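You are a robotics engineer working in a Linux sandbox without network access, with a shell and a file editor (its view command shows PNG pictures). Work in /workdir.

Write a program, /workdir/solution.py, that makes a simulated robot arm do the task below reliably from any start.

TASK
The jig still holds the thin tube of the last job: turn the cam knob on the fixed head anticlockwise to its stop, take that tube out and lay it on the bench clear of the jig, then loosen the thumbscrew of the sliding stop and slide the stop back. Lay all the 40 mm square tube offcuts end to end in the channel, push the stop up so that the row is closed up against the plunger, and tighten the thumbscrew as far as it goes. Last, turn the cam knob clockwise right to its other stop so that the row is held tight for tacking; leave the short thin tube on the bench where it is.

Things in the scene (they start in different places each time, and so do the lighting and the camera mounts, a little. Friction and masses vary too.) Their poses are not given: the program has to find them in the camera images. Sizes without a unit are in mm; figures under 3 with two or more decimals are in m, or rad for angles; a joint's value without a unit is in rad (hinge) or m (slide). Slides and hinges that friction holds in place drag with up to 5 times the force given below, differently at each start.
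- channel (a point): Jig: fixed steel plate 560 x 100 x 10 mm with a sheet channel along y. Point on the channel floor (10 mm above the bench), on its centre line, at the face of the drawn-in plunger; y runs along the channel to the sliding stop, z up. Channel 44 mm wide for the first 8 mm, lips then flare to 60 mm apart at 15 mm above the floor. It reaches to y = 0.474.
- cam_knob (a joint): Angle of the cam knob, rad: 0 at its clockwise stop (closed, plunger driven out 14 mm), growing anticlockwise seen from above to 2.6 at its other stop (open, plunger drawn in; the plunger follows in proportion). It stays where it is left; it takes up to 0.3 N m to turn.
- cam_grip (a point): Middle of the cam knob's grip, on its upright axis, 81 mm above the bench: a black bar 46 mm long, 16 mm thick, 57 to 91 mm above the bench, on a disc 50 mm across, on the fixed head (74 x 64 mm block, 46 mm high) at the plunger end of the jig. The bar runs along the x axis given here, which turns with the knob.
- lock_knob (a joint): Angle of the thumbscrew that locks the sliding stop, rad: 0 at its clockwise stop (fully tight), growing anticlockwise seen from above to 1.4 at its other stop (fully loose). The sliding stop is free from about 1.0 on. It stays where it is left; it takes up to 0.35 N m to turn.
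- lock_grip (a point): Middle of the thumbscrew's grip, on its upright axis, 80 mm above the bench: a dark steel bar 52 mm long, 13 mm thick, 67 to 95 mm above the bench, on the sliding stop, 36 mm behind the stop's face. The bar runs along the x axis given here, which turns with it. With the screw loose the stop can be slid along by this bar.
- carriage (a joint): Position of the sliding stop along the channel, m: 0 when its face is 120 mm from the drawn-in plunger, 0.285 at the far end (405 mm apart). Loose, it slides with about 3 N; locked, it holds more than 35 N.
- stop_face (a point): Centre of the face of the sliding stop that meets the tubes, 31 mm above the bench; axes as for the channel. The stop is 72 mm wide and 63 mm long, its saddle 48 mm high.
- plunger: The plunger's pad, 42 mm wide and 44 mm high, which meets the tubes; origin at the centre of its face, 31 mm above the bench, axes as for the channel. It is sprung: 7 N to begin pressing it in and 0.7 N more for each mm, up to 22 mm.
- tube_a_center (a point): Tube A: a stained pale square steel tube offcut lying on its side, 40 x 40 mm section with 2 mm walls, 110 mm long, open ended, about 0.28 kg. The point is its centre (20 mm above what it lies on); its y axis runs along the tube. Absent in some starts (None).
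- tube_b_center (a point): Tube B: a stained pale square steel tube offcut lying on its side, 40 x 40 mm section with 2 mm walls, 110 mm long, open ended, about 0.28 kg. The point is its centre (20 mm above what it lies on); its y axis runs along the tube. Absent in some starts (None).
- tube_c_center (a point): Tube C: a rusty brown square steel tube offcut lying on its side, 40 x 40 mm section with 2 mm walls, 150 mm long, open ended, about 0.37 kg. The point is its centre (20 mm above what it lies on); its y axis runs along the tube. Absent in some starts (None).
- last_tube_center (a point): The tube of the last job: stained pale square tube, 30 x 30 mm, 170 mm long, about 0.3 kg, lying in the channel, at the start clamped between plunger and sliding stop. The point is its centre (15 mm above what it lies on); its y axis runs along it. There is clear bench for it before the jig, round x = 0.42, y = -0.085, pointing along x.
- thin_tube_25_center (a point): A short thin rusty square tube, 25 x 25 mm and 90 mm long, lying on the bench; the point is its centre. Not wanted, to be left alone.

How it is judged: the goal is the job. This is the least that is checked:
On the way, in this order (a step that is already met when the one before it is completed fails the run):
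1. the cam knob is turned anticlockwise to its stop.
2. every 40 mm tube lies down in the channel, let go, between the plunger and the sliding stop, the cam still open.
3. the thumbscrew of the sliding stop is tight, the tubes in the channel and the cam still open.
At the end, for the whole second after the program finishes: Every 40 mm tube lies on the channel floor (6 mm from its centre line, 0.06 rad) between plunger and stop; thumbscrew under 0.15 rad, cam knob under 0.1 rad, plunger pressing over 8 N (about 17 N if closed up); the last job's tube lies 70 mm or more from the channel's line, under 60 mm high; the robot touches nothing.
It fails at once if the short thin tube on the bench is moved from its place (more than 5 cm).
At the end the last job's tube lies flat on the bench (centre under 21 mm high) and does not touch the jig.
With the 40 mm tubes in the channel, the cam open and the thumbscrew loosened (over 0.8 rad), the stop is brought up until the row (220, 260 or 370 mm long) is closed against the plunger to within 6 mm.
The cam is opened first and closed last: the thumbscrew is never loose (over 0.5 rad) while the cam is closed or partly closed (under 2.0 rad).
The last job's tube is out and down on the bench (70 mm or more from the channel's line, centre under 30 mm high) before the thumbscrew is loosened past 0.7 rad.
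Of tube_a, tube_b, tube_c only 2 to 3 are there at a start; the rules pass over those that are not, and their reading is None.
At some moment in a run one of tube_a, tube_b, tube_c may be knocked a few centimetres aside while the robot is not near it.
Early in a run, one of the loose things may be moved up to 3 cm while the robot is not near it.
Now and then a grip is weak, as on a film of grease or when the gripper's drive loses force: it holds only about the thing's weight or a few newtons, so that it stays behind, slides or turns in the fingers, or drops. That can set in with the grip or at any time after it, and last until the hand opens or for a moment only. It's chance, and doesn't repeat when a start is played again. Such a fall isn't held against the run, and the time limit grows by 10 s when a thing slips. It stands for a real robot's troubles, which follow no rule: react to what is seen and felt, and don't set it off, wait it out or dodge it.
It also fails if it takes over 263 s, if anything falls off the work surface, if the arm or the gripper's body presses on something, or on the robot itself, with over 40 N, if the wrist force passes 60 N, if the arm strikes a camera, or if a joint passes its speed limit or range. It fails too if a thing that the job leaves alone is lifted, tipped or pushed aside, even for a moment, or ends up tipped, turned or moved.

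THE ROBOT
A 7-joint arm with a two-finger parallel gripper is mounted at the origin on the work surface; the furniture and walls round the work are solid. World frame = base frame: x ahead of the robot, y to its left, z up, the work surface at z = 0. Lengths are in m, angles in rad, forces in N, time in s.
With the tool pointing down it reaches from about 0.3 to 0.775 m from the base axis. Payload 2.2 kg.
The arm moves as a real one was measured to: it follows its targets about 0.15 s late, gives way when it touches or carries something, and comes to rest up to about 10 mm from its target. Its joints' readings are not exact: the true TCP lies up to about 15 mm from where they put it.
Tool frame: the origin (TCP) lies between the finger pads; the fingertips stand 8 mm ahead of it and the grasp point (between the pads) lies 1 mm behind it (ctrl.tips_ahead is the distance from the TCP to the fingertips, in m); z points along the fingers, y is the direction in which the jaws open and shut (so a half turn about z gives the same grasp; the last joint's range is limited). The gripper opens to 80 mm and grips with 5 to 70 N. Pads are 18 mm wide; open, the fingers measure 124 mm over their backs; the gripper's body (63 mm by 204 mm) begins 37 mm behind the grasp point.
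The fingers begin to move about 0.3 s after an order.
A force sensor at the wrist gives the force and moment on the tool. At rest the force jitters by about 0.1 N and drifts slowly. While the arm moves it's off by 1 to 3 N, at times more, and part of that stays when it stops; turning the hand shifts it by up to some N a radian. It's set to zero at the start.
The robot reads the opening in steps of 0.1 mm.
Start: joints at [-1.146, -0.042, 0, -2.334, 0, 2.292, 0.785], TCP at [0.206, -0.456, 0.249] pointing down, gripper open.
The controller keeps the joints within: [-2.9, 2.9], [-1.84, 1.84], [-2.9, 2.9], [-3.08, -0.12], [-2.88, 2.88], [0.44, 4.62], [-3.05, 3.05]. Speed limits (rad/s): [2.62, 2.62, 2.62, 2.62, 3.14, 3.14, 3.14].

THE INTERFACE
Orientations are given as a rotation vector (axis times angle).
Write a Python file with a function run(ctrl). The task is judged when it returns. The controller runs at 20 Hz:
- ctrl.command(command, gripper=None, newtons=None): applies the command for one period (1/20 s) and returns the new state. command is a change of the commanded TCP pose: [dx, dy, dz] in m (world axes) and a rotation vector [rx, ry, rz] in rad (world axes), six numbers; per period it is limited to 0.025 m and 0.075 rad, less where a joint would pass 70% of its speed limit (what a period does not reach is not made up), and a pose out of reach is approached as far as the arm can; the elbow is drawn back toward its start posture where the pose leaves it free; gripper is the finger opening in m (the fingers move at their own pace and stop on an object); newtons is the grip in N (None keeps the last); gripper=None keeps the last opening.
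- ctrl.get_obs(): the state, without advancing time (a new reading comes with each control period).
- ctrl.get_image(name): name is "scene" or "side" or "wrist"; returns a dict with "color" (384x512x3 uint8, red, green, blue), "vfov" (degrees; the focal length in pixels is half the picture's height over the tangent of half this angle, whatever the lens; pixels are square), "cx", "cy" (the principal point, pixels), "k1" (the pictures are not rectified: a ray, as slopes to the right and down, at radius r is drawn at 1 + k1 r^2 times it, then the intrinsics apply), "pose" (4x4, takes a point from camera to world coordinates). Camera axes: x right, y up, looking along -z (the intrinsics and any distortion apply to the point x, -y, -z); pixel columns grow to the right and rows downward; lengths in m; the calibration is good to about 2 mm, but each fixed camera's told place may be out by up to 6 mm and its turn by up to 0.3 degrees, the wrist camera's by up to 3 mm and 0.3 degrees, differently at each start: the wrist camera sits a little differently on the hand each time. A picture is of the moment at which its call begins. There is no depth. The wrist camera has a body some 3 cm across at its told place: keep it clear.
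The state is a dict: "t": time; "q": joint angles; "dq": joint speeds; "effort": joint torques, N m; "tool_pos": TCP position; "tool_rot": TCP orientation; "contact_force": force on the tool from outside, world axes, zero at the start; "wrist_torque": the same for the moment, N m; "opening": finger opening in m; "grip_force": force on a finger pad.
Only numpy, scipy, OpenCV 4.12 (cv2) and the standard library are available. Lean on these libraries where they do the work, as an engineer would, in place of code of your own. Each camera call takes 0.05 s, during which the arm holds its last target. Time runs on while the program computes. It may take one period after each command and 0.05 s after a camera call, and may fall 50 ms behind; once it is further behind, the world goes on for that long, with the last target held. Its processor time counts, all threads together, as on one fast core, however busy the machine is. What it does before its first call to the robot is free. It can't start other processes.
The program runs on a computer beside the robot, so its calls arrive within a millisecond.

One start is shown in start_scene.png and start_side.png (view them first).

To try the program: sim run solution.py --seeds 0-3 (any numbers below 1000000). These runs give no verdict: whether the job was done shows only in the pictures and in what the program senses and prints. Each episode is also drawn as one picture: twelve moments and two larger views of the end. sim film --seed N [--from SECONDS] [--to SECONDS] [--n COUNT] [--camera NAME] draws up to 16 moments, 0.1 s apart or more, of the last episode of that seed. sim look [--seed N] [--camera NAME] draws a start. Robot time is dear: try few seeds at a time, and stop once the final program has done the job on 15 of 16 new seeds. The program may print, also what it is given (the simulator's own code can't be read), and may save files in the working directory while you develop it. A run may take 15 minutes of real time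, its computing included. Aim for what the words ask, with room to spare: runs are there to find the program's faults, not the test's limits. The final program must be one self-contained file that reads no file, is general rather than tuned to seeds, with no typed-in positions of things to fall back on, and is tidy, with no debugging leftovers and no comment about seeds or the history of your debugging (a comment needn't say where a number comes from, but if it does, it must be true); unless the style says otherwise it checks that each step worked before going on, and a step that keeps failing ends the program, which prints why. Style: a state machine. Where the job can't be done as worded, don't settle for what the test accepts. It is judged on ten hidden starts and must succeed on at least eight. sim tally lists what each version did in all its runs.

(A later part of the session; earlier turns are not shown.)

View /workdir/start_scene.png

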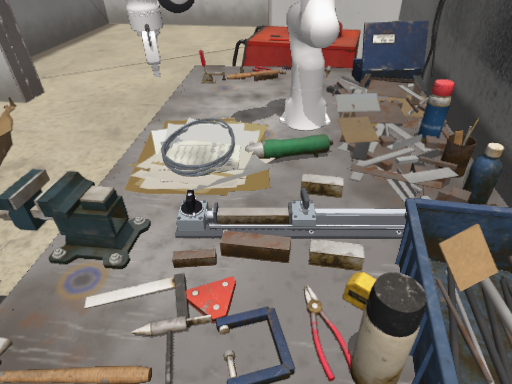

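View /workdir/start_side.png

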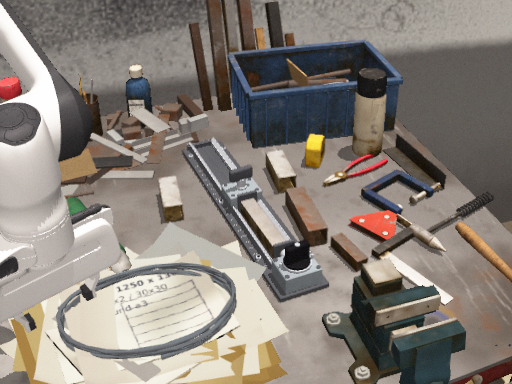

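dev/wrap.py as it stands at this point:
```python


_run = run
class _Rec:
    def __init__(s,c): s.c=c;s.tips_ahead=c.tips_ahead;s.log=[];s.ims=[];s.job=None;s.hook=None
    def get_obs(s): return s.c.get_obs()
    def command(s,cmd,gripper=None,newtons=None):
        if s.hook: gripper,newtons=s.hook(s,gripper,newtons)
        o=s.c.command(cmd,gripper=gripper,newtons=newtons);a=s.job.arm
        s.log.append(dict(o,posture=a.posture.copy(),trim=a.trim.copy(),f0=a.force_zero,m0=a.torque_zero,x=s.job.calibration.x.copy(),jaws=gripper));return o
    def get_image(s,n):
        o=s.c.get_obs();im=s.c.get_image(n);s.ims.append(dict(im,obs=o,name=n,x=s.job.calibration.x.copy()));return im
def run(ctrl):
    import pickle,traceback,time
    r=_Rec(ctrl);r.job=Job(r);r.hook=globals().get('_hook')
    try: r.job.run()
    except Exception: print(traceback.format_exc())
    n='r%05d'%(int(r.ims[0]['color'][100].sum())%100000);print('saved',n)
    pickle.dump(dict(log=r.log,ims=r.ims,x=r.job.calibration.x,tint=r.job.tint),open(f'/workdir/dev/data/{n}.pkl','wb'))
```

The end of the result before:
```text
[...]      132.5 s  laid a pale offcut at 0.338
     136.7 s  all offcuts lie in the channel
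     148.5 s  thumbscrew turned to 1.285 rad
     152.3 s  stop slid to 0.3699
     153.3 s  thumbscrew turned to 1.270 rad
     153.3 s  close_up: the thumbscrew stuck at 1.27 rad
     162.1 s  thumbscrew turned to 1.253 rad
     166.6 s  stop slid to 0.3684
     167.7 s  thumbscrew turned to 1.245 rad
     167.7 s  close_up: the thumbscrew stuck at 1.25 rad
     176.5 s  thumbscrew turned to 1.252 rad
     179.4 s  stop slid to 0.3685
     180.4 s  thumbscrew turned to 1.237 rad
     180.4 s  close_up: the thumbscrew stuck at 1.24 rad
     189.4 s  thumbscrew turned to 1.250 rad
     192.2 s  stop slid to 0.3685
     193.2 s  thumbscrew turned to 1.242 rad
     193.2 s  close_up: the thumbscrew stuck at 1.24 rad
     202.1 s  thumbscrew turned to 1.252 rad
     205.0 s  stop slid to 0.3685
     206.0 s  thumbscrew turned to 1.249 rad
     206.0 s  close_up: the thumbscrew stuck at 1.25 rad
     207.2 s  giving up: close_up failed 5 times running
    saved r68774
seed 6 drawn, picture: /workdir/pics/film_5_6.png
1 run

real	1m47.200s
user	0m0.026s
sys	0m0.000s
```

View /workdir/pics/film_5_6.png

```bash
cd /workdir/dev; cat > an.py <<'E'
import sys,time,pickle
exec(open('/workdir/solution.py').read())
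np.set_printoptions(precision=3,suppress=True,linewidth=200)
def load(n): return pickle.load(open(f'/workdir/dev/data/{n}.pkl','rb'))
def views(d):
    V=[]
    for im in d['ims']:
        C=Calibration();C.x=im['x'] if im['x'].any() else d['x'];v=View(im,im['obs']['q']);C.correct(v);v.t=im['obs']['t'];V.append(v)
    C=Calibration();C.x=d['x'];return V,C
def dump(d,t0,t1,k=2):
    for o in [o for o in d['log'] if t0<=o['t']<=t1][::k]:
        C=Calibration();C.x=o['x'];T=C.tool(o['q']);p=o['posture'];e=difference(T,hand_pose(p[:3],*p[3:]))
        print('%.2f'%o['t'],'z%.0f yaw%.2f'%(p[2]*1e3,p[3]),'e',(e*1e3).round(1),'trim',(o['trim']*1e3).round(0),'F',(o['contact_force']-o['f0']).round(1),'M',(o['wrist_torque']-o['m0']).round(2),'%.1f %.0f'%(o['opening']*1e3,o['grip_force']))
def sheet(d,idx=None,cols=4,s=1,name='m'):
    I=[]
    for i in idx or range(len(d['ims'])):
        im=d['ims'][i];a=cv2.resize(im['color'],None,fx=s,fy=s,interpolation=cv2.INTER_AREA if s<1 else cv2.INTER_CUBIC);cv2.putText(a,'%d t%.1f'%(i,im['obs']['t']),(5,20),0,.7,(255,0,0),2);I.append(a)
    while len(I)%cols:I.append(I[0]*0)
    cv2.imwrite(f'/workdir/pics/{name}.png',np.vstack([np.hstack(I[i:i+cols]) for i in range(0,len(I),cols)])[:,:,::-1])
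E
python3 -c "
exec(open('an.py').read());d=load('r68774');sheet(d,range(35),5,.75);dump(d,11,23,4);print();dump(d,67,77.5,4);print();dump(d,147,153.4,3)"
```

View /workdir/pics/m.png

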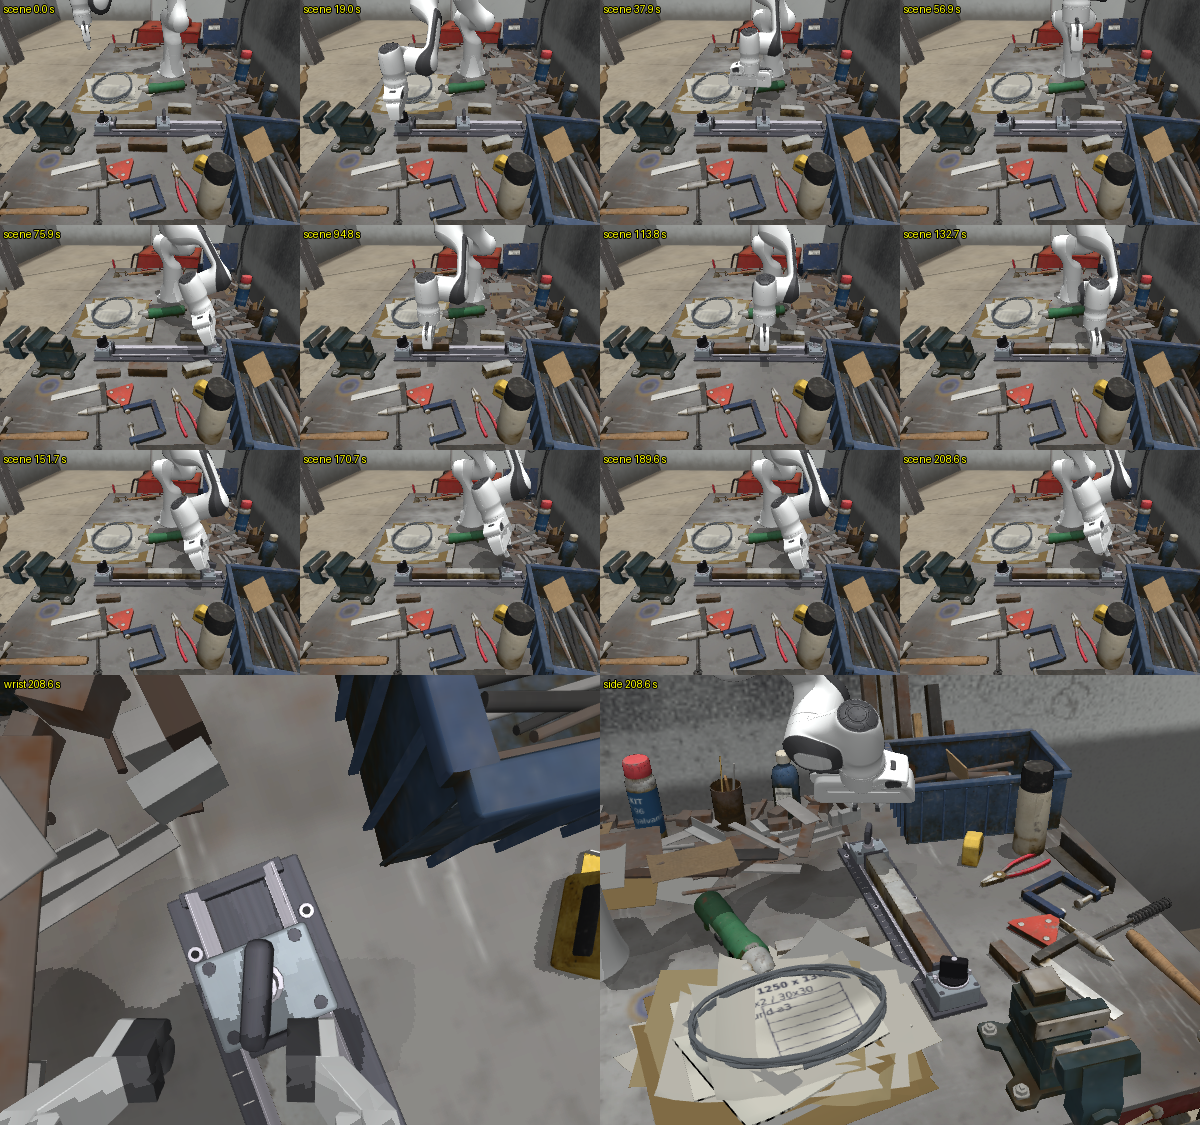

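```text
11.02 z251 yaw0.05 e [  1.1  31.1  30.3   5.2  -8.1 -26.5] trim [ -1.   1.   4. -16. -21.  21.] F [-1.5  0.7  1.4] M [ 0.04  0.09 -0.02] 54.4 0
11.22 z218 yaw0.07 e [ -0.6  28.3  26.7  -2.3  -2.4 -25.4] trim [ -0.   1.   4. -17. -17.  26.] F [ 0.6 -0.6  0.9] M [ 0.    0.07 -0.02] 45.2 0
11.42 z196 yaw0.08 e [ -3.1  18.3  17.   -9.    1.1 -12.2] trim [  0.   1.   4. -14. -17.  30.] F [-1.3  0.5 -0.7] M [-0.04  0.07 -0.01] 45.0 0
11.62 z191 yaw0.09 e [ -6.6   4.8   4.3 -12.3   1.3   7.1] trim [  1.   1.   4.  -9. -17.  31.] F [-0.9 -0.6  0.2] M [-0.03  0.1  -0.02] 45.0 0
11.82 z191 yaw0.09 e [ -4.2   2.1   3.7 -14.1  -2.3  16.6] trim [  1.   1.   4.  -9. -17.  31.] F [-0.3 -0.3  0.4] M [ 0.04  0.06 -0.02] 45.0 0
12.07 z186 yaw0.11 e [ -9.8  -1.6  10.8 -16.4  -6.1 -15.8] trim [  2.   2.   3.  -4. -16.  29.] F [-1.5 -0.9  0.3] M [-0.03  0.1  -0.04] 45.0 0
12.27 z160 yaw0.25 e [-25.4   7.8  28.2  -8.4  -2.3 -99.4] trim [  2.   1.   3.   5. -12.  29.] F [-1.8 -0.3  1.4] M [ 0.08  0.14 -0.03] 45.0 0
12.47 z148 yaw0.31 e [-13.6   7.7  12.9  -0.9   1.  -38.3] trim [  3.  -4.   3.   9. -12.  32.] F [ 0.9  0.7 -1.2] M [ 0.07 -0.01 -0.  ] 45.0 0
12.67 z122 yaw0.31 e [-3.1 -2.7 21.2  3.   3.3 11. ] trim [  8.  -6.   2.   8. -13.  39.] F [-1.4 -1.3  1. ] M [-0.04  0.03 -0.02] 45.0 0
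12.87 z116 yaw0.31 e [-0.4 -3.3  6.1  6.5  6.1 21.8] trim [  9.  -4.   1.   5. -16.  28.] F [-2.8  0.1 -0.6] M [ 0.01  0.07 -0.03] 45.0 0
13.07 z116 yaw0.31 e [ 3.1 -1.7 -1.   6.   0.1 25.4] trim [  8.  -2.   0.   1. -19.  13.] F [-0.5 -0.6 -0.2] M [ 0.03  0.08 -0.01] 45.0 0
13.27 z116 yaw0.31 e [ 4.1 -2.1 -0.2  4.6 -3.  22.7] trim [  6.  -1.   1.  -2. -18.  -3.] F [-0.8 -0.3 -0.1] M [-0.    0.06 -0.02] 45.0 0
13.47 z116 yaw0.31 e [ 4.  -2.1 -0.2  4.6 -2.9  9.4] trim [  3.   0.   1.  -5. -16. -14.] F [-0.9 -0.3  0.1] M [ 0.02  0.06 -0.02] 45.0 0
13.67 z116 yaw0.31 e [ 3.  -1.3 -1.6  5.7 -0.6 -1.5] trim [  1.   1.   1.  -8. -15. -17.] F [-0.6 -0.4 -0.1] M [-0.01  0.08 -0.03] 45.0 0
13.87 z116 yaw0.31 e [ 2.4 -0.3 -2.9  5.5 -0.7 -5.5] trim [ -1.   2.   2. -12. -14. -15.] F [-0.6 -0.5  0.2] M [-0.    0.07 -0.02] 45.0 0
14.07 z116 yaw0.31 e [ 1.6  0.3 -1.5  5.  -1.9 -5.6] trim [ -2.   2.   4. -15. -14. -12.] F [-0.8 -0.3  0. ] M [ 0.01  0.06 -0.02] 45.0 0
14.27 z112 yaw0.31 e [ 0.3  0.9  4.3  4.9 -2.4 -5.7] trim [ -3.   2.   4. -19. -12.  -8.] F [ 0.3 -0.1 -0.4] M [ 0.01 -0.    0.  ] 45.0 0
14.47 z98 yaw0.31 e [-2.6  2.1 14.1  5.4 -0.9 -5.8] trim [ -3.   1.   4. -22. -11.  -4.] F [ 0.5  0.1 -0.3] M [ 0.   -0.01 -0.01] 45.0 0
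14.67 z85 yaw0.31 e [-6.   3.2 17.   3.4  0.3 -4.1] trim [  0.  -1.   4. -25. -11.  -1.] F [ 0.3 -0.6 -0.1] M [ 0.01  0.02 -0.01] 45.0 0
14.87 z81 yaw0.31 e [-5.7  2.7  6.8 -0.4 -1.7 -1.9] trim [  4.  -3.   3. -26. -10.   1.] F [-0.4 -0.2 -1.1] M [ 0.02  0.04 -0.01] 45.0 0
15.07 z81 yaw0.31 e [-1.2  0.6  3.8 -3.5 -6.5 -1.1] trim [  7.  -4.  -0. -25.  -8.   2.] F [ 0.6 -0.3 -0.1] M [ 0.    0.01 -0.01] 45.0 0
15.27 z81 yaw0.31 e [ 1.6 -0.7  1.9 -4.5 -8.4 -1. ] trim [  7.  -4.  -2. -23.  -3.   3.] F [ 0.5  0.2 -0.7] M [ 0.    0.01 -0.01] 45.0 0
15.47 z81 yaw0.31 e [ 1.9 -0.8 -0.9 -3.7 -6.3 -0.9] trim [  5.  -4.  -3. -20.   1.   3.] F [ 0.1  0.1 -0.7] M [0.01 0.02 0.  ] 45.0 0
15.67 z81 yaw0.31 e [ 1.9 -0.8 -1.1 -3.6 -6.1 -1. ] trim [  4.  -3.  -2. -18.   5.   4.] F [ 0.3  0.2 -0.3] M [ 0.01  0.02 -0.  ] 45.0 0
15.87 z81 yaw0.31 e [ 1.9 -0.8 -1.1 -3.5 -6.1 -0.9] trim [  3.  -3.  -1. -15.   9.   5.] F [ 0.3  0.  -0.4] M [ 0.02  0.02 -0.01] 45.0 0
16.07 z81 yaw0.31 e [ 1.9 -0.8 -1.1 -3.6 -6.1 -0.9] trim [  2.  -2.  -1. -13.  13.   5.] F [ 0.3  0.1 -0.5] M [0.01 0.01 0.01] 45.0 0
16.27 z81 yaw0.31 e [ 1.9 -0.8 -1.1 -3.6 -6.1 -1. ] trim [  0.  -1.   0. -11.  17.   6.] F [ 0.4  0.1 -0.5] M [ 0.02  0.01 -0.  ] 45.0 0
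16.47 z81 yaw0.31 e [ 1.8 -0.8 -1.2 -3.4 -5.7 -0.9] trim [  0.  -1.   0. -10.  18.   6.] F [ 0.1 -0.1 -0.2] M [-0.01 -0.01 -0.  ] 45.0 0
16.67 z81 yaw0.31 e [ 1.8 -0.8 -1.2 -3.3 -5.6 -0.9] trim [  0.  -1.   0. -10.  18.   6.] F [-0.  -0.2  0.1] M [-0.02 -0.01  0.01] 42.8 0
16.87 z81 yaw0.31 e [ 1.8 -0.8 -1.2 -3.3 -5.5 -0.9] trim [  0.  -1.   0. -10.  18.   6.] F [ 0.  -0.2  0.2] M [-0.02 -0.    0.  ] 24.3 0
17.07 z81 yaw0.31 e [ 1.3  1.4 -1.3 -1.   1.   3.1] trim [  0.  -1.   1. -10.  18.   6.] F [ 1.2 -0.3 -2.6] M [-0.11 -0.38 -0.09] 15.8 69
17.27 z81 yaw0.36 e [  1.3   1.4  -1.3  -1.    1.  -46.8] trim [  0.  -1.   1. -10.  18.   6.] F [ 1.4  0.3 -2.2] M [ 0.01 -0.44 -0.11] 15.8 69
17.47 z81 yaw0.49 e [   1.3    1.4   -1.3   -4.6    2.4 -130.9] trim [  0.  -1.   1. -10.  18.   6.] F [ 0.6  0.5 -1.9] M [ 0.23 -0.23 -0.14] 15.8 69
17.67 z81 yaw0.67 e [   1.3    1.6   -1.3   -9.7    4.4 -181.5] trim [ 0. -1.  1. -8. 17.  6.] F [-2.3  1.2 -0.7] M [ 0.5   0.18 -0.15] 15.8 69
17.87 z81 yaw0.85 e [   1.2    1.8   -1.4   -7.3    4.2 -191. ] trim [ 0. -1.  1. -7. 16.  6.] F [ 0.5  0.4 -2.7] M [ 0.37 -0.08 -0.14] 15.8 69
18.07 z81 yaw1.03 e [   1.     2.    -1.5   -5.1    3.8 -193.4] trim [ 0. -1.  1. -5. 15.  6.] F [-0.3  0.7 -1.7] M [ 0.33 -0.   -0.19] 15.8 69
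18.27 z81 yaw1.21 e [   0.8    2.2   -1.6   -3.6    4.  -194.1] trim [ 0. -1.  1. -5. 14.  6.] F [-0.4 -0.1 -3.4] M [ 0.31  0.06 -0.18] 15.8 69
18.47 z81 yaw1.39 e [   0.6    2.3   -1.7   -2.4    4.5 -194.1] trim [ 0. -1.  1. -4. 14.  6.] F [-0.3  1.4 -3.3] M [ 0.28  0.12 -0.19] 15.8 69
18.67 z81 yaw1.57 e [   0.4    2.4   -1.8   -1.5    4.9 -194.1] trim [ 0. -1.  0. -4. 13.  6.] F [-0.5  0.2 -2.8] M [ 0.26  0.18 -0.19] 15.8 69
18.87 z81 yaw1.75 e [   0.2    2.4   -1.9   -0.9    5.3 -194.1] trim [ 0. -1.  0. -3. 12.  6.] F [-1.4  0.8 -3.4] M [ 0.23  0.23 -0.18] 15.8 69
19.07 z81 yaw1.93 e [  -0.     2.5   -2.    -0.6    5.6 -194.1] trim [ 0. -1.  0. -3. 11.  6.] F [-0.8  1.3 -2.8] M [ 0.19  0.26 -0.19] 15.8 69
19.27 z81 yaw2.11 e [  -0.2    2.5   -2.1   -0.5    5.9 -194. ] trim [ 0. -1.  0. -3. 10.  6.] F [-1.2  0.6 -3.9] M [ 0.15  0.31 -0.18] 15.8 69
19.47 z81 yaw2.29 e [  -0.4    2.4   -2.1   -0.6    6.  -192.5] trim [ 0. -1.  0. -3.  8.  6.] F [-0.8  0.5 -2.7] M [ 0.1   0.35 -0.19] 15.8 69
19.67 z81 yaw2.42 e [  -0.6    2.3   -2.2   -0.5    5.8 -155.3] trim [ 0. -1.  0. -3.  7.  6.] F [-0.5  0.9 -1.8] M [ 0.06  0.37 -0.17] 15.8 69
19.87 z81 yaw2.51 e [  -0.7    2.2   -2.2   -0.1    5.6 -112.5] trim [ 0. -1.  0. -3.  6.  6.] F [ 0.4  0.6 -3.6] M [-0.05  0.44 -0.17] 15.8 69
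20.07 z81 yaw2.57 e [ -0.8   2.2  -2.2   0.    5.7 -80.2] trim [ 0. -1.  0. -3.  5.  6.] F [-1.2  1.  -1.8] M [-0.09  0.6  -0.16] 15.8 69
20.27 z81 yaw2.61 e [ -0.8   2.1  -2.2   0.1   5.7 -57.1] trim [ 0. -1.  0. -3.  4.  6.] F [-1.7  0.3 -1.5] M [-0.11  0.67 -0.16] 15.8 69
20.47 z81 yaw2.64 e [ -0.9   2.   -2.2  -0.    5.7 -45. ] trim [ 0. -1.  0. -3.  3.  6.] F [-1.2  1.5 -0.7] M [ 0.09  0.64 -0.16] 15.8 69
20.67 z81 yaw2.67 e [ -0.9   2.   -2.3  -0.2   5.9 -40.4] trim [ 0. -1.  0. -3.  2.  6.] F [-1.5  2.   0. ] M [ 0.25  0.59 -0.16] 15.8 69
20.87 z81 yaw2.70 e [ -1.    1.9  -2.4  -0.7   6.6 -38.3] trim [ 0. -1.  0. -3.  1.  6.] F [-1.3  1.6  3.1] M [ 0.23  0.56 -0.15] 15.8 69
21.07 z81 yaw2.73 e [ -0.9   1.9  -2.3   0.8   6.6 -50.9] trim [ 0. -1.  0. -3. -1.  6.] F [-1.1  1.9  2.8] M [ 0.17  0.55 -0.74] 15.8 69
21.27 z81 yaw2.73 e [ -0.9   1.8  -2.3   2.4   6.5 -42.8] trim [ 0. -1.  0. -3. -2.  6.] F [-0.8  2.3  2.4] M [ 0.12  0.41 -1.15] 15.8 70
21.47 z81 yaw2.71 e [ -0.9   1.8  -2.2   3.    7.  -23.4] trim [ 0. -1.  0. -4. -3.  6.] F [0.  1.6 2.3] M [ 0.03  0.26 -0.79] 15.8 70
21.67 z81 yaw2.68 e [-0.9  1.7 -2.2  1.6  8.3 -5.2] trim [ 0. -1.  0. -4. -5.  6.] F [-0.1  1.5  2.1] M [ 0.01  0.16 -0.36] 15.8 70
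21.87 z81 yaw2.68 e [-0.8  1.7 -2.1  0.4  9.3 -3.5] trim [ 0. -1.  0. -5. -6.  6.] F [0.2 1.  2.2] M [ 0.02  0.08 -0.04] 15.8 70
22.07 z81 yaw2.68 e [-0.8  1.7 -2.   0.3  9.8 -3.5] trim [ 0. -1.  0. -5. -6.  6.] F [0.1 1.3 2. ] M [ 0.03  0.04 -0.04] 15.8 70
22.27 z81 yaw2.68 e [-1.9 -0.3 -2.4  0.4 10.9 -4. ] trim [ 0. -1.  0. -5. -6.  6.] F [ 0.2 -1.2  0.1] M [-0.11 -0.06  0.  ] 31.4 0
22.47 z82 yaw2.68 e [-2.1 -0.2 -4.1  1.2 11.3 -3.8] trim [ 0. -1.  1. -5. -7.  7.] F [ 0.5 -0.5 -0.1] M [-0.1  -0.07 -0.01] 44.5 0
22.67 z111 yaw2.68 e [  0.7  -0.6 -28.2  -0.8   4.2  -2.4] trim [  1.  -1.   1.  -5. -14.   9.] F [-0.2 -0.  -2.4] M [-0.08 -0.01  0.01] 45.0 0
22.87 z145 yaw2.68 e [  8.9  -4.2 -29.9 -13.1 -28.6  -0.8] trim [-1.  1.  1. -2. -8. 10.] F [ 1.2  0.2 -0.1] M [-0.1  -0.07 -0.02] 45.0 0

67.03 z85 yaw0.18 e [ 2.6  0.3 -1.6  0.4 -5.  -1.1] trim [  8.   2.   3.  -7.  -9. -12.] F [0.4 0.2 0.7] M [ 0.01 -0.03  0.01] 45.0 0
67.23 z85 yaw0.18 e [ 2.8  0.3 -1.6  0.1 -5.7 -1.3] trim [  6.   2.   4.  -7.  -6. -11.] F [0.6 0.5 0.2] M [ 0.01 -0.03  0.01] 45.0 0
67.43 z85 yaw0.18 e [ 3.  -0.1 -1.5  0.4 -6.1 -1.4] trim [  4.   2.   5.  -7.  -2. -10.] F [0.5 0.4 0.3] M [ 0.   -0.02  0.  ] 45.0 0
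67.63 z85 yaw0.18 e [ 3.2 -0.  -1.4  1.  -6.5 -1.1] trim [  2.   2.   6.  -8.   2. -10.] F [0.3 0.6 0.2] M [-0.   -0.02  0.01] 45.0 0
67.83 z85 yaw0.18 e [ 2.5  0.1 -2.   1.6 -5.1 -0.6] trim [ 0.  2.  7. -8.  6. -9.] F [0.6 0.6 0.7] M [ 0.   -0.02  0.02] 45.0 0
68.03 z85 yaw0.18 e [ 1.8  0.2 -2.6  2.  -3.7 -0.2] trim [-0.  2.  8. -9.  7. -9.] F [ 0.4 -0.  -0. ] M [-0.   -0.01  0.01] 45.0 0
68.23 z85 yaw0.18 e [ 1.8  0.2 -2.6  2.1 -3.7 -0.2] trim [-0.  2.  8. -9.  7. -9.] F [ 0.2 -0.2 -0. ] M [-0.01 -0.01  0.  ] 42.8 0
68.43 z85 yaw0.18 e [ 1.8  0.2 -2.6  2.  -3.7 -0.2] trim [-0.  2.  8. -9.  7. -9.] F [ 0.3 -0.  -0.2] M [-0.   -0.01 -0.01] 24.3 0
68.63 z85 yaw0.18 e [ 1.4  1.8 -2.6  2.7 -3.2 -0.1] trim [-0.  2.  8. -9.  7. -9.] F [ 3.3  1.1 -2.1] M [ 0.25 -0.37  0.07] 12.8 69
68.83 z85 yaw0.21 e [  1.4   2.1  -2.6   2.4  -3.4 -28.5] trim [-0.  2.  8. -9.  7. -9.] F [ 1.   0.  -1.5] M [ 0.02 -0.09 -0.12] 12.8 69
69.03 z85 yaw0.31 e [   1.2    2.6   -2.4   -5.6   -7.4 -101. ] trim [-0.  2.  7. -9.  8. -9.] F [ 7.  -0.7 -9.2] M [ 0.03 -0.27 -0.32] 12.8 69
69.23 z85 yaw0.43 e [   1.     2.9   -2.4    2.2   -5.9 -139.2] trim [ 1.  2.  6. -8.  9. -9.] F [ 8.5  1.3 -8.4] M [ 0.01 -0.66 -0.22] 12.8 69
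69.43 z85 yaw0.55 e [   1.     3.1   -2.3    5.    -2.2 -142.7] trim [ 2.  2.  5. -9. 10. -9.] F [ 6.4  1.7 -6.8] M [-0.09 -0.66 -0.19] 12.8 69
69.63 z85 yaw0.67 e [   0.9    3.2   -2.3    3.7    0.5 -142.9] trim [  3.   2.   4. -10.  10.  -9.] F [ 5.3  2.2 -6.3] M [-0.12 -0.65 -0.18] 12.8 69
69.83 z85 yaw0.79 e [   0.7    3.4   -2.2    1.7    2.3 -143.6] trim [  3.   2.   3. -11.  10.  -9.] F [ 3.6  1.5 -5.2] M [-0.11 -0.64 -0.17] 12.8 69
70.03 z85 yaw0.91 e [   0.6    3.5   -2.1    0.3    3.3 -144.3] trim [  3.   2.   3. -11.  10.  -9.] F [ 2.6  2.6 -3.1] M [-0.11 -0.64 -0.15] 12.8 69
70.23 z85 yaw1.03 e [   0.5    3.6   -2.    -1.4    3.3 -143.7] trim [  3.   2.   3. -11.   9.  -9.] F [ 2.3  2.5 -3.3] M [-0.08 -0.62 -0.12] 12.8 69
70.43 z85 yaw1.14 e [   0.3    3.6   -2.    -5.3    2.4 -133.9] trim [  3.   2.   3. -10.   8.  -9.] F [-0.3  1.6 -2.2] M [ 0.09 -0.54 -0.08] 12.8 69
70.63 z85 yaw1.22 e [   0.4    3.5   -1.9   -8.3    1.  -102.1] trim [ 3.  2.  3. -9.  8. -9.] F [-1.2  2.3 -0.8] M [ 0.3  -0.38  0.01] 12.8 69
70.83 z85 yaw1.27 e [  0.3   3.4  -1.9  -4.9  -0.2 -77. ] trim [ 3.  2.  3. -7.  8. -9.] F [ 0.7  3.  -1.5] M [ 0.23 -0.54 -0.06] 12.8 69
71.03 z85 yaw1.30 e [  0.3   3.3  -1.8   3.7  -2.5 -60.9] trim [ 3.  2.  3. -7.  8. -9.] F [ 2.6  2.5 -5.6] M [-0.56 -0.75 -0.34] 12.8 69
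71.23 z85 yaw1.33 e [  0.3   3.3  -1.9  12.3  -2.9 -55.7] trim [ 3.  2.  3. -8.  9. -9.] F [-0.8  1.2 -0.3] M [-0.56 -0.28 -0.06] 12.8 69
71.43 z85 yaw1.36 e [  0.3   3.3  -2.   20.5  -1.6 -53.1] trim [  3.   2.   3. -11.   9.  -9.] F [-3.8  0.3  3.9] M [-0.58  0.17  0.22] 12.8 69
71.63 z85 yaw1.39 e [  0.3   3.3  -2.1  21.   -0.7 -52.1] trim [  3.   2.   3. -16.   9.  -9.] F [-3.6  0.3  4.3] M [-0.63  0.16  0.24] 12.8 69
71.83 z85 yaw1.40 e [  0.3   3.3  -2.1  16.1   0.4 -32.5] trim [  3.   2.   3. -19.  10.  -9.] F [-4.2 -0.6  4.1] M [-0.51  0.15  0.28] 12.8 69
72.03 z85 yaw1.40 e [  0.3   3.3  -2.1  12.5   0.5 -25.2] trim [  3.   2.   3. -22.   9.  -9.] F [-3.6 -0.4  4. ] M [-0.44  0.06  0.22] 12.8 69
72.23 z85 yaw1.40 e [  0.3   3.3  -2.2   9.5   1.1 -23.7] trim [  2.   2.   4. -24.   9.  -9.] F [-3.4 -0.2  3.9] M [-0.34 -0.01  0.21] 12.8 69
72.43 z85 yaw1.40 e [  0.6   0.4  -2.2   7.    1.6 -23.2] trim [  2.   2.   4. -26.   9.  -9.] F [-3.7 -0.8  3.8] M [-0.39 -0.01  0.2 ] 12.8 69
72.63 z85 yaw1.40 e [  1.7 -10.2  -2.2   2.2   2.7 -23.2] trim [  2.   2.   4. -27.   9.  -9.] F [-5.3 -6.3  4.4] M [-1.27  0.27  0.29] 12.8 69
72.83 z85 yaw1.40 e [  3.1 -25.5  -2.2  -5.5   5.9 -22.3] trim [  1.   2.   4. -27.   8.  -9.] F [ -2.7 -13.    1.4] M [-2.5  -0.31 -0.06] 12.8 69
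73.03 z85 yaw1.40 e [  3.2 -25.3  -2.2  -0.9  13.4 -12.5] trim [  1.   2.   4. -26.   6.  -9.] F [ -2.9 -12.7   0.9] M [-2.44 -0.53 -0.03] 12.8 69
73.23 z85 yaw1.40 e [  2.9 -23.1  -2.3  -1.   11.2  -6.9] trim [  1.   2.   4. -26.   4.  -9.] F [ -2.  -11.8   0.6] M [-2.43 -0.58 -0.08] 12.8 69
73.43 z85 yaw1.40 e [  2.9 -23.9  -2.3  -0.9   8.2  -5. ] trim [  1.   2.   4. -26.   2.  -9.] F [ -3.3 -11.7   0.7] M [-2.46 -0.53 -0.14] 12.8 69
73.63 z85 yaw1.40 e [  2.8 -24.   -2.3   0.1   4.8  -0.9] trim [  1.   2.   4. -26.   0.  -9.] F [ -1.6 -11.    1.4] M [-2.49 -0.46 -0.18] 12.8 69
73.83 z85 yaw1.40 e [  2.8 -23.9  -2.3   0.8   1.4   5. ] trim [  1.   2.   4. -26.  -0.  -9.] F [ -1.7 -11.6   1.8] M [-2.52 -0.39 -0.21] 12.8 69
74.03 z85 yaw1.40 e [  2.8 -24.   -2.4   0.8   0.8   7.1] trim [  1.   2.   4. -26.  -0.  -9.] F [ -0.5 -12.2   2. ] M [-2.51 -0.39 -0.22] 12.8 69
74.23 z85 yaw1.40 e [  2.7 -23.9  -2.4   0.2   1.    7.6] trim [  1.   2.   4. -26.  -1.  -9.] F [ -1.8 -11.6   0.8] M [-2.48 -0.38 -0.23] 12.8 69
74.43 z85 yaw1.40 e [  2.7 -23.8  -2.4  -0.3   1.2   7.8] trim [  1.   2.   4. -26.  -1.  -9.] F [ -0.3 -11.9   2.5] M [-2.44 -0.41 -0.23] 12.8 69
74.63 z85 yaw1.40 e [  2.6 -23.8  -2.4  -1.5  -0.2   7.2] trim [  1.   2.   4. -26.  -1.  -9.] F [  0.7 -11.7   1.3] M [-2.42 -0.62 -0.34] 12.8 69
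74.83 z85 yaw1.40 e [  2.2 -20.7  -2.4  -3.7  -3.8   5.6] trim [  1.   2.   4. -25.  -1.  -9.] F [  2.1 -10.6   0.7] M [-2.34 -0.82 -0.43] 12.8 69
75.03 z85 yaw1.40 e [  1.9 -17.3  -2.4  -4.7  -3.7   5.2] trim [  1.   2.   4. -25.   0.  -9.] F [  1.5 -10.5   2.3] M [-2.24 -0.75 -0.37] 12.8 69
75.23 z85 yaw1.40 e [  1.8 -15.8  -2.4  -4.9  -2.7   5.2] trim [  1.   2.   4. -24.   1.  -9.] F [  1.4 -10.9   1.9] M [-2.24 -0.75 -0.35] 12.8 69
75.43 z85 yaw1.40 e [  1.7 -15.   -2.4  -4.6  -2.    5.1] trim [  1.   2.   4. -23.   1.  -9.] F [  0.6 -11.    1.7] M [-2.23 -0.74 -0.32] 12.8 69
75.63 z85 yaw1.40 e [  1.7 -14.2  -2.4  -4.4  -1.1   4.3] trim [  1.   2.   4. -22.   2.  -9.] F [  0.9 -10.8   1.8] M [-2.2  -0.76 -0.26] 12.8 69
75.83 z85 yaw1.40 e [  1.6 -13.7  -2.4  -4.4  -0.    3. ] trim [  1.   2.   4. -21.   2.  -9.] F [  1.  -10.8   1.8] M [-2.19 -0.8  -0.16] 12.8 69
76.03 z85 yaw1.40 e [  1.6 -13.7  -2.4  -4.5   1.    1.4] trim [  1.   2.   4. -20.   2.  -9.] F [  0.9 -10.8   1.4] M [-2.17 -0.86 -0.11] 12.8 69
76.23 z85 yaw1.40 e [  1.6 -13.6  -2.4  -4.2   2.1  -0.7] trim [  1.   2.   4. -19.   1.  -9.] F [  1.1 -11.2   1.7] M [-2.19 -0.88 -0.1 ] 12.8 69
76.43 z85 yaw1.40 e [-0.1  4.2 -2.4 -4.2  3.1 -4. ] trim [ -1.  17.   4. -19.   1.  -9.] F [ 1.1 -9.9  1.3] M [-2.02 -0.92 -0.08] 12.8 69
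76.63 z85 yaw1.40 e [-0.1  4.2 -2.4 -2.9  3.6 -6.2] trim [ -1.  15.   4. -19.   1.  -9.] F [ 0.9 -9.   1.2] M [-1.83 -0.96 -0.07] 12.8 69
76.83 z85 yaw1.40 e [-0.1  4.1 -2.4 -1.8  3.  -6.6] trim [ -1.  15.   4. -19.   1.  -9.] F [ 0.9 -8.5  1.2] M [-1.78 -0.92 -0.05] 12.8 69
77.03 z85 yaw1.40 e [-1.4  7.8 -2.4  0.8  5.3 -6. ] trim [ -1.  15.   4. -19.   1.  -9.] F [ 0.4 -2.   0.2] M [-0.66 -0.59 -0.01] 19.0 0
77.23 z85 yaw1.40 e [-4.5 16.  -2.5  5.1  9.7 -1. ] trim [ -1.  15.   4. -19.   1.  -9.] F [-0.1 -0.6 -0.1] M [-0.62 -0.56  0.02] 38.4 0
77.43 z96 yaw1.40 e [ -2.8  13.1 -14.    4.5   9.2  -7.3] trim [  1.   8.   5. -22.  -4.  -7.] F [-0.3 -0.6 -0.1] M [-0.65 -0.54  0.02] 44.9 0

147.03 z85 yaw1.46 e [-0.4  1.1 -1.4 -0.3 -0.7 34.7] trim [  2.   4.   5. -13. -18. -10.] F [-3.9 -1.2  4.9] M [0.13 0.86 0.27] 13.2 66
147.18 z85 yaw1.43 e [-0.3  1.  -1.4  3.3 -1.8 43.9] trim [  2.   4.   5. -13. -18. -10.] F [-4.1 -2.1  5.3] M [-0.14  1.    0.36] 13.0 67
147.33 z85 yaw1.41 e [-0.2  0.8 -1.4  3.5 -5.1 47.5] trim [  2.   4.   6. -13. -18. -10.] F [-3.6 -2.4  4.9] M [-0.22  0.98  0.45] 12.8 69
147.48 z85 yaw1.39 e [-0.2  0.8 -1.4  3.2 -6.3 51.3] trim [  2.   4.   6. -14. -17. -10.] F [-3.3 -2.5  4.2] M [-0.23  1.    0.5 ] 12.8 69
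147.63 z85 yaw1.37 e [-0.2  0.8 -1.4  2.8 -6.4 52.2] trim [  2.   4.   6. -14. -16. -10.] F [-3.3 -2.3  4.6] M [-0.23  1.02  0.48] 12.8 69
147.78 z85 yaw1.34 e [-0.3  0.8 -1.4  2.4 -6.1 52.4] trim [  2.   4.   6. -15. -15. -10.] F [-2.9 -2.6  3.9] M [-0.24  1.02  0.47] 12.8 69
147.93 z85 yaw1.33 e [-0.4  0.8 -1.4  2.  -5.9 38.8] trim [  2.   4.   7. -15. -14. -10.] F [-3.  -2.4  4.1] M [-0.21  1.01  0.47] 12.8 69
148.08 z85 yaw1.35 e [-0.6  0.9 -1.4  1.3 -5.9  9.9] trim [  2.   4.   7. -15. -14. -10.] F [-2.7 -2.   3.3] M [-0.15  0.94  0.43] 12.8 69
148.23 z85 yaw1.37 e [-0.6  0.9 -1.3  1.5 -5.9 -8.2] trim [  2.   4.   7. -16. -13. -10.] F [-2.5 -2.1  2.6] M [-0.22  0.93  0.43] 12.8 69
148.38 z85 yaw1.39 e [ -0.8   0.9  -1.3   1.5  -5.9 -26.2] trim [  2.   4.   7. -16. -12. -10.] F [-2.6 -1.9  2.7] M [-0.21  0.95  0.43] 12.8 69
148.53 z85 yaw1.40 e [ -0.8   1.4  -1.3   0.   -7.  -35. ] trim [  2.   4.   7. -16. -11. -10.] F [-3.4 -1.8  2.4] M [-0.17  1.09  0.31] 12.8 69
148.68 z85 yaw1.40 e [ -1.2   5.8  -1.3  -1.3  -8.1 -32.1] trim [  2.   4.   7. -16. -10. -10.] F [-3.3  0.3  1.3] M [0.1  1.13 0.18] 12.8 69
148.83 z85 yaw1.40 e [ -1.9  12.9  -1.2  -0.3  -7.2 -32.7] trim [  2.   4.   7. -16.  -9. -10.] F [ 1.5  7.5 -5.1] M [ 0.82  0.25 -0.14] 12.8 69
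148.98 z85 yaw1.40 e [ -2.5  19.7  -1.2   1.7  -5.8 -32.7] trim [  2.   4.   6. -16.  -8. -10.] F [ 2.2 11.3 -6.2] M [ 1.48  0.1  -0.12] 12.8 69
149.13 z85 yaw1.40 e [ -2.6  22.4  -1.4   5.5  -2.6 -31.5] trim [  2.   4.   6. -16.  -7. -10.] F [-2.1 10.9  1.6] M [1.96 0.78 0.34] 12.8 69
149.28 z85 yaw1.40 e [ -2.5  22.   -1.4  10.5   0.6 -28.3] trim [  2.   4.   6. -17.  -7. -10.] F [-4.6 10.1  2.6] M [2.04 1.   0.54] 12.8 69
149.43 z85 yaw1.40 e [ -2.4  21.2  -1.4  12.6   2.3 -25.1] trim [  2.   4.   6. -19.  -7. -10.] F [-5.4 10.6  2.9] M [1.94 1.13 0.63] 12.8 69
149.58 z85 yaw1.40 e [ -2.3  21.4  -1.4  13.4   2.9 -22.7] trim [  1.   4.   6. -21.  -7. -10.] F [-5.4 11.3  2.9] M [2.03 1.15 0.67] 12.8 69
149.73 z85 yaw1.40 e [ -2.4  22.   -1.4  13.6   3.2 -21.1] trim [  1.   4.   6. -23.  -8. -10.] F [-6.  11.2  3. ] M [2.07 1.23 0.72] 12.8 69
149.88 z85 yaw1.40 e [ -2.4  22.   -1.4  13.    2.8 -20.6] trim [  1.   4.   6. -25.  -8. -10.] F [-5.4 11.4  3. ] M [2.07 1.2  0.71] 12.8 69
150.03 z85 yaw1.40 e [ -2.3  21.8  -1.4  12.3   2.4 -20.5] trim [  0.   4.   6. -26.  -9. -10.] F [-5.6 11.8  2.7] M [2.18 1.14 0.67] 12.8 69
150.18 z85 yaw1.40 e [ -2.4  22.5  -1.4  11.7   2.3 -20.3] trim [  0.   4.   6. -28.  -9. -10.] F [-5.2 12.   2.8] M [2.25 1.09 0.64] 12.8 69
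150.33 z85 yaw1.40 e [ -2.4  22.8  -1.4  10.9   2.  -20.3] trim [  0.   4.   6. -30.  -9. -10.] F [-4.4 13.9  2.1] M [2.6  0.95 0.61] 12.8 69
150.48 z85 yaw1.40 e [ -2.6  24.   -1.4  10.7   2.  -19.6] trim [  0.   4.   6. -31. -10. -10.] F [-3.6 14.   1.8] M [2.57 0.79 0.5 ] 12.8 69
150.63 z85 yaw1.40 e [ -2.7  25.1  -1.4  10.2   1.6 -18.7] trim [  0.   4.   6. -33. -10. -10.] F [-3.4 15.   1.5] M [2.72 0.76 0.47] 12.8 69
150.78 z85 yaw1.40 e [ -2.8  26.2  -1.4   9.7   1.4 -18. ] trim [  0.   4.   6. -34. -10. -10.] F [-3.2 15.7  1.4] M [2.88 0.72 0.49] 12.8 69
150.93 z85 yaw1.40 e [ -2.9  27.4  -1.4   9.3   1.1 -17.2] trim [  0.   4.   6. -36. -10. -10.] F [-3.1 16.8  1.3] M [3.04 0.68 0.49] 12.8 69
151.08 z85 yaw1.40 e [ -3.   28.5  -1.4   8.8   0.8 -16.5] trim [  0.   4.   6. -37. -10. -10.] F [-2.9 17.6  1. ] M [3.21 0.67 0.47] 12.8 69
151.23 z85 yaw1.40 e [ -3.1  29.6  -1.4   8.4   0.6 -15.8] trim [  0.   4.   6. -38. -11. -10.] F [-2.7 18.4  1. ] M [3.39 0.64 0.47] 12.8 69
151.38 z85 yaw1.40 e [ -3.2  30.7  -1.4   8.    0.3 -15.1] trim [  0.   4.   6. -39. -11. -10.] F [-2.4 19.4  0.9] M [3.54 0.62 0.49] 12.8 69
151.53 z85 yaw1.40 e [ -3.2  31.6  -1.4   7.6   0.2 -14.6] trim [  0.   4.   6. -41. -11. -10.] F [-2.9 19.9  1.2] M [3.63 0.72 0.54] 12.8 69
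151.68 z85 yaw1.40 e [ -3.3  32.1  -1.4   7.4   0.5 -14.3] trim [  0.   4.   6. -42. -11. -10.] F [-2.8 19.9  1. ] M [3.7  0.7  0.52] 12.8 69
151.83 z85 yaw1.40 e [ -3.3  32.7  -1.4   7.2   0.8 -13.9] trim [  0.   4.   6. -43. -11. -10.] F [-3.  20.4  0.9] M [3.8  0.7  0.53] 12.8 69
151.98 z85 yaw1.40 e [ -0.2   0.6  -1.4   6.9   1.  -13.5] trim [  3. -26.   6. -43. -11. -10.] F [-3.2 20.6  1. ] M [3.82 0.68 0.55] 12.8 69
152.13 z85 yaw1.40 e [ -0.3   0.7  -1.4   6.4   0.7 -12.3] trim [  3. -23.   6. -43. -11. -10.] F [-2.5 19.6  0.2] M [3.6  0.61 0.47] 12.8 69
152.28 z85 yaw1.40 e [ -0.3   0.8  -1.4   5.8   0.2 -10.8] trim [  3. -21.   6. -43. -11. -10.] F [-2.4 17.7 -0. ] M [3.2  0.61 0.43] 12.8 69
152.43 z85 yaw1.37 e [-0.1  0.9 -1.3  5.5 -0.1 20.2] trim [  3. -18.   6. -44. -11. -10.] F [-2.3 16.2 -0.8] M [2.84 0.61 0.38] 12.8 69
152.58 z85 yaw1.30 e [ 0.2  0.9 -1.3  6.1  2.4 90.2] trim [  3. -16.   6. -45. -11. -10.] F [-0.5 14.8 -2.1] M [2.53 0.22 0.48] 12.8 69
152.73 z85 yaw1.24 e [  0.3   1.   -1.4   3.8   3.9 104.6] trim [  3. -14.   6. -45. -11. -10.] F [-3.7 11.4  2.9] M [2.43 0.73 0.89] 12.8 69
152.88 z85 yaw1.26 e [-0.2  1.3 -1.4 -0.8 -0.1 40.7] trim [  3. -12.   6. -46. -12. -10.] F [-2.2 10.4  1.7] M [2.21 0.55 0.67] 12.8 69
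153.03 z85 yaw1.28 e [-0.4  1.3 -1.4 -0.9  0.8 18.7] trim [  3. -11.   6. -46. -12. -10.] F [-2.3 10.   1.6] M [2.15 0.6  0.72] 12.8 69
153.18 z85 yaw1.30 e [-0.5  1.4 -1.4 -0.9  0.8  0.8] trim [  3. -10.   6. -46. -12. -10.] F [-2.3  9.2  1.5] M [1.99 0.62 0.7 ] 12.8 69
153.33 z85 yaw1.31 e [ -0.5   1.5  -1.3  -1.2   0.5 -10.4] trim [  3.  -9.   6. -45. -12. -10.] F [-2.5  8.5  1.2] M [1.84 0.69 0.65] 12.8 69
```

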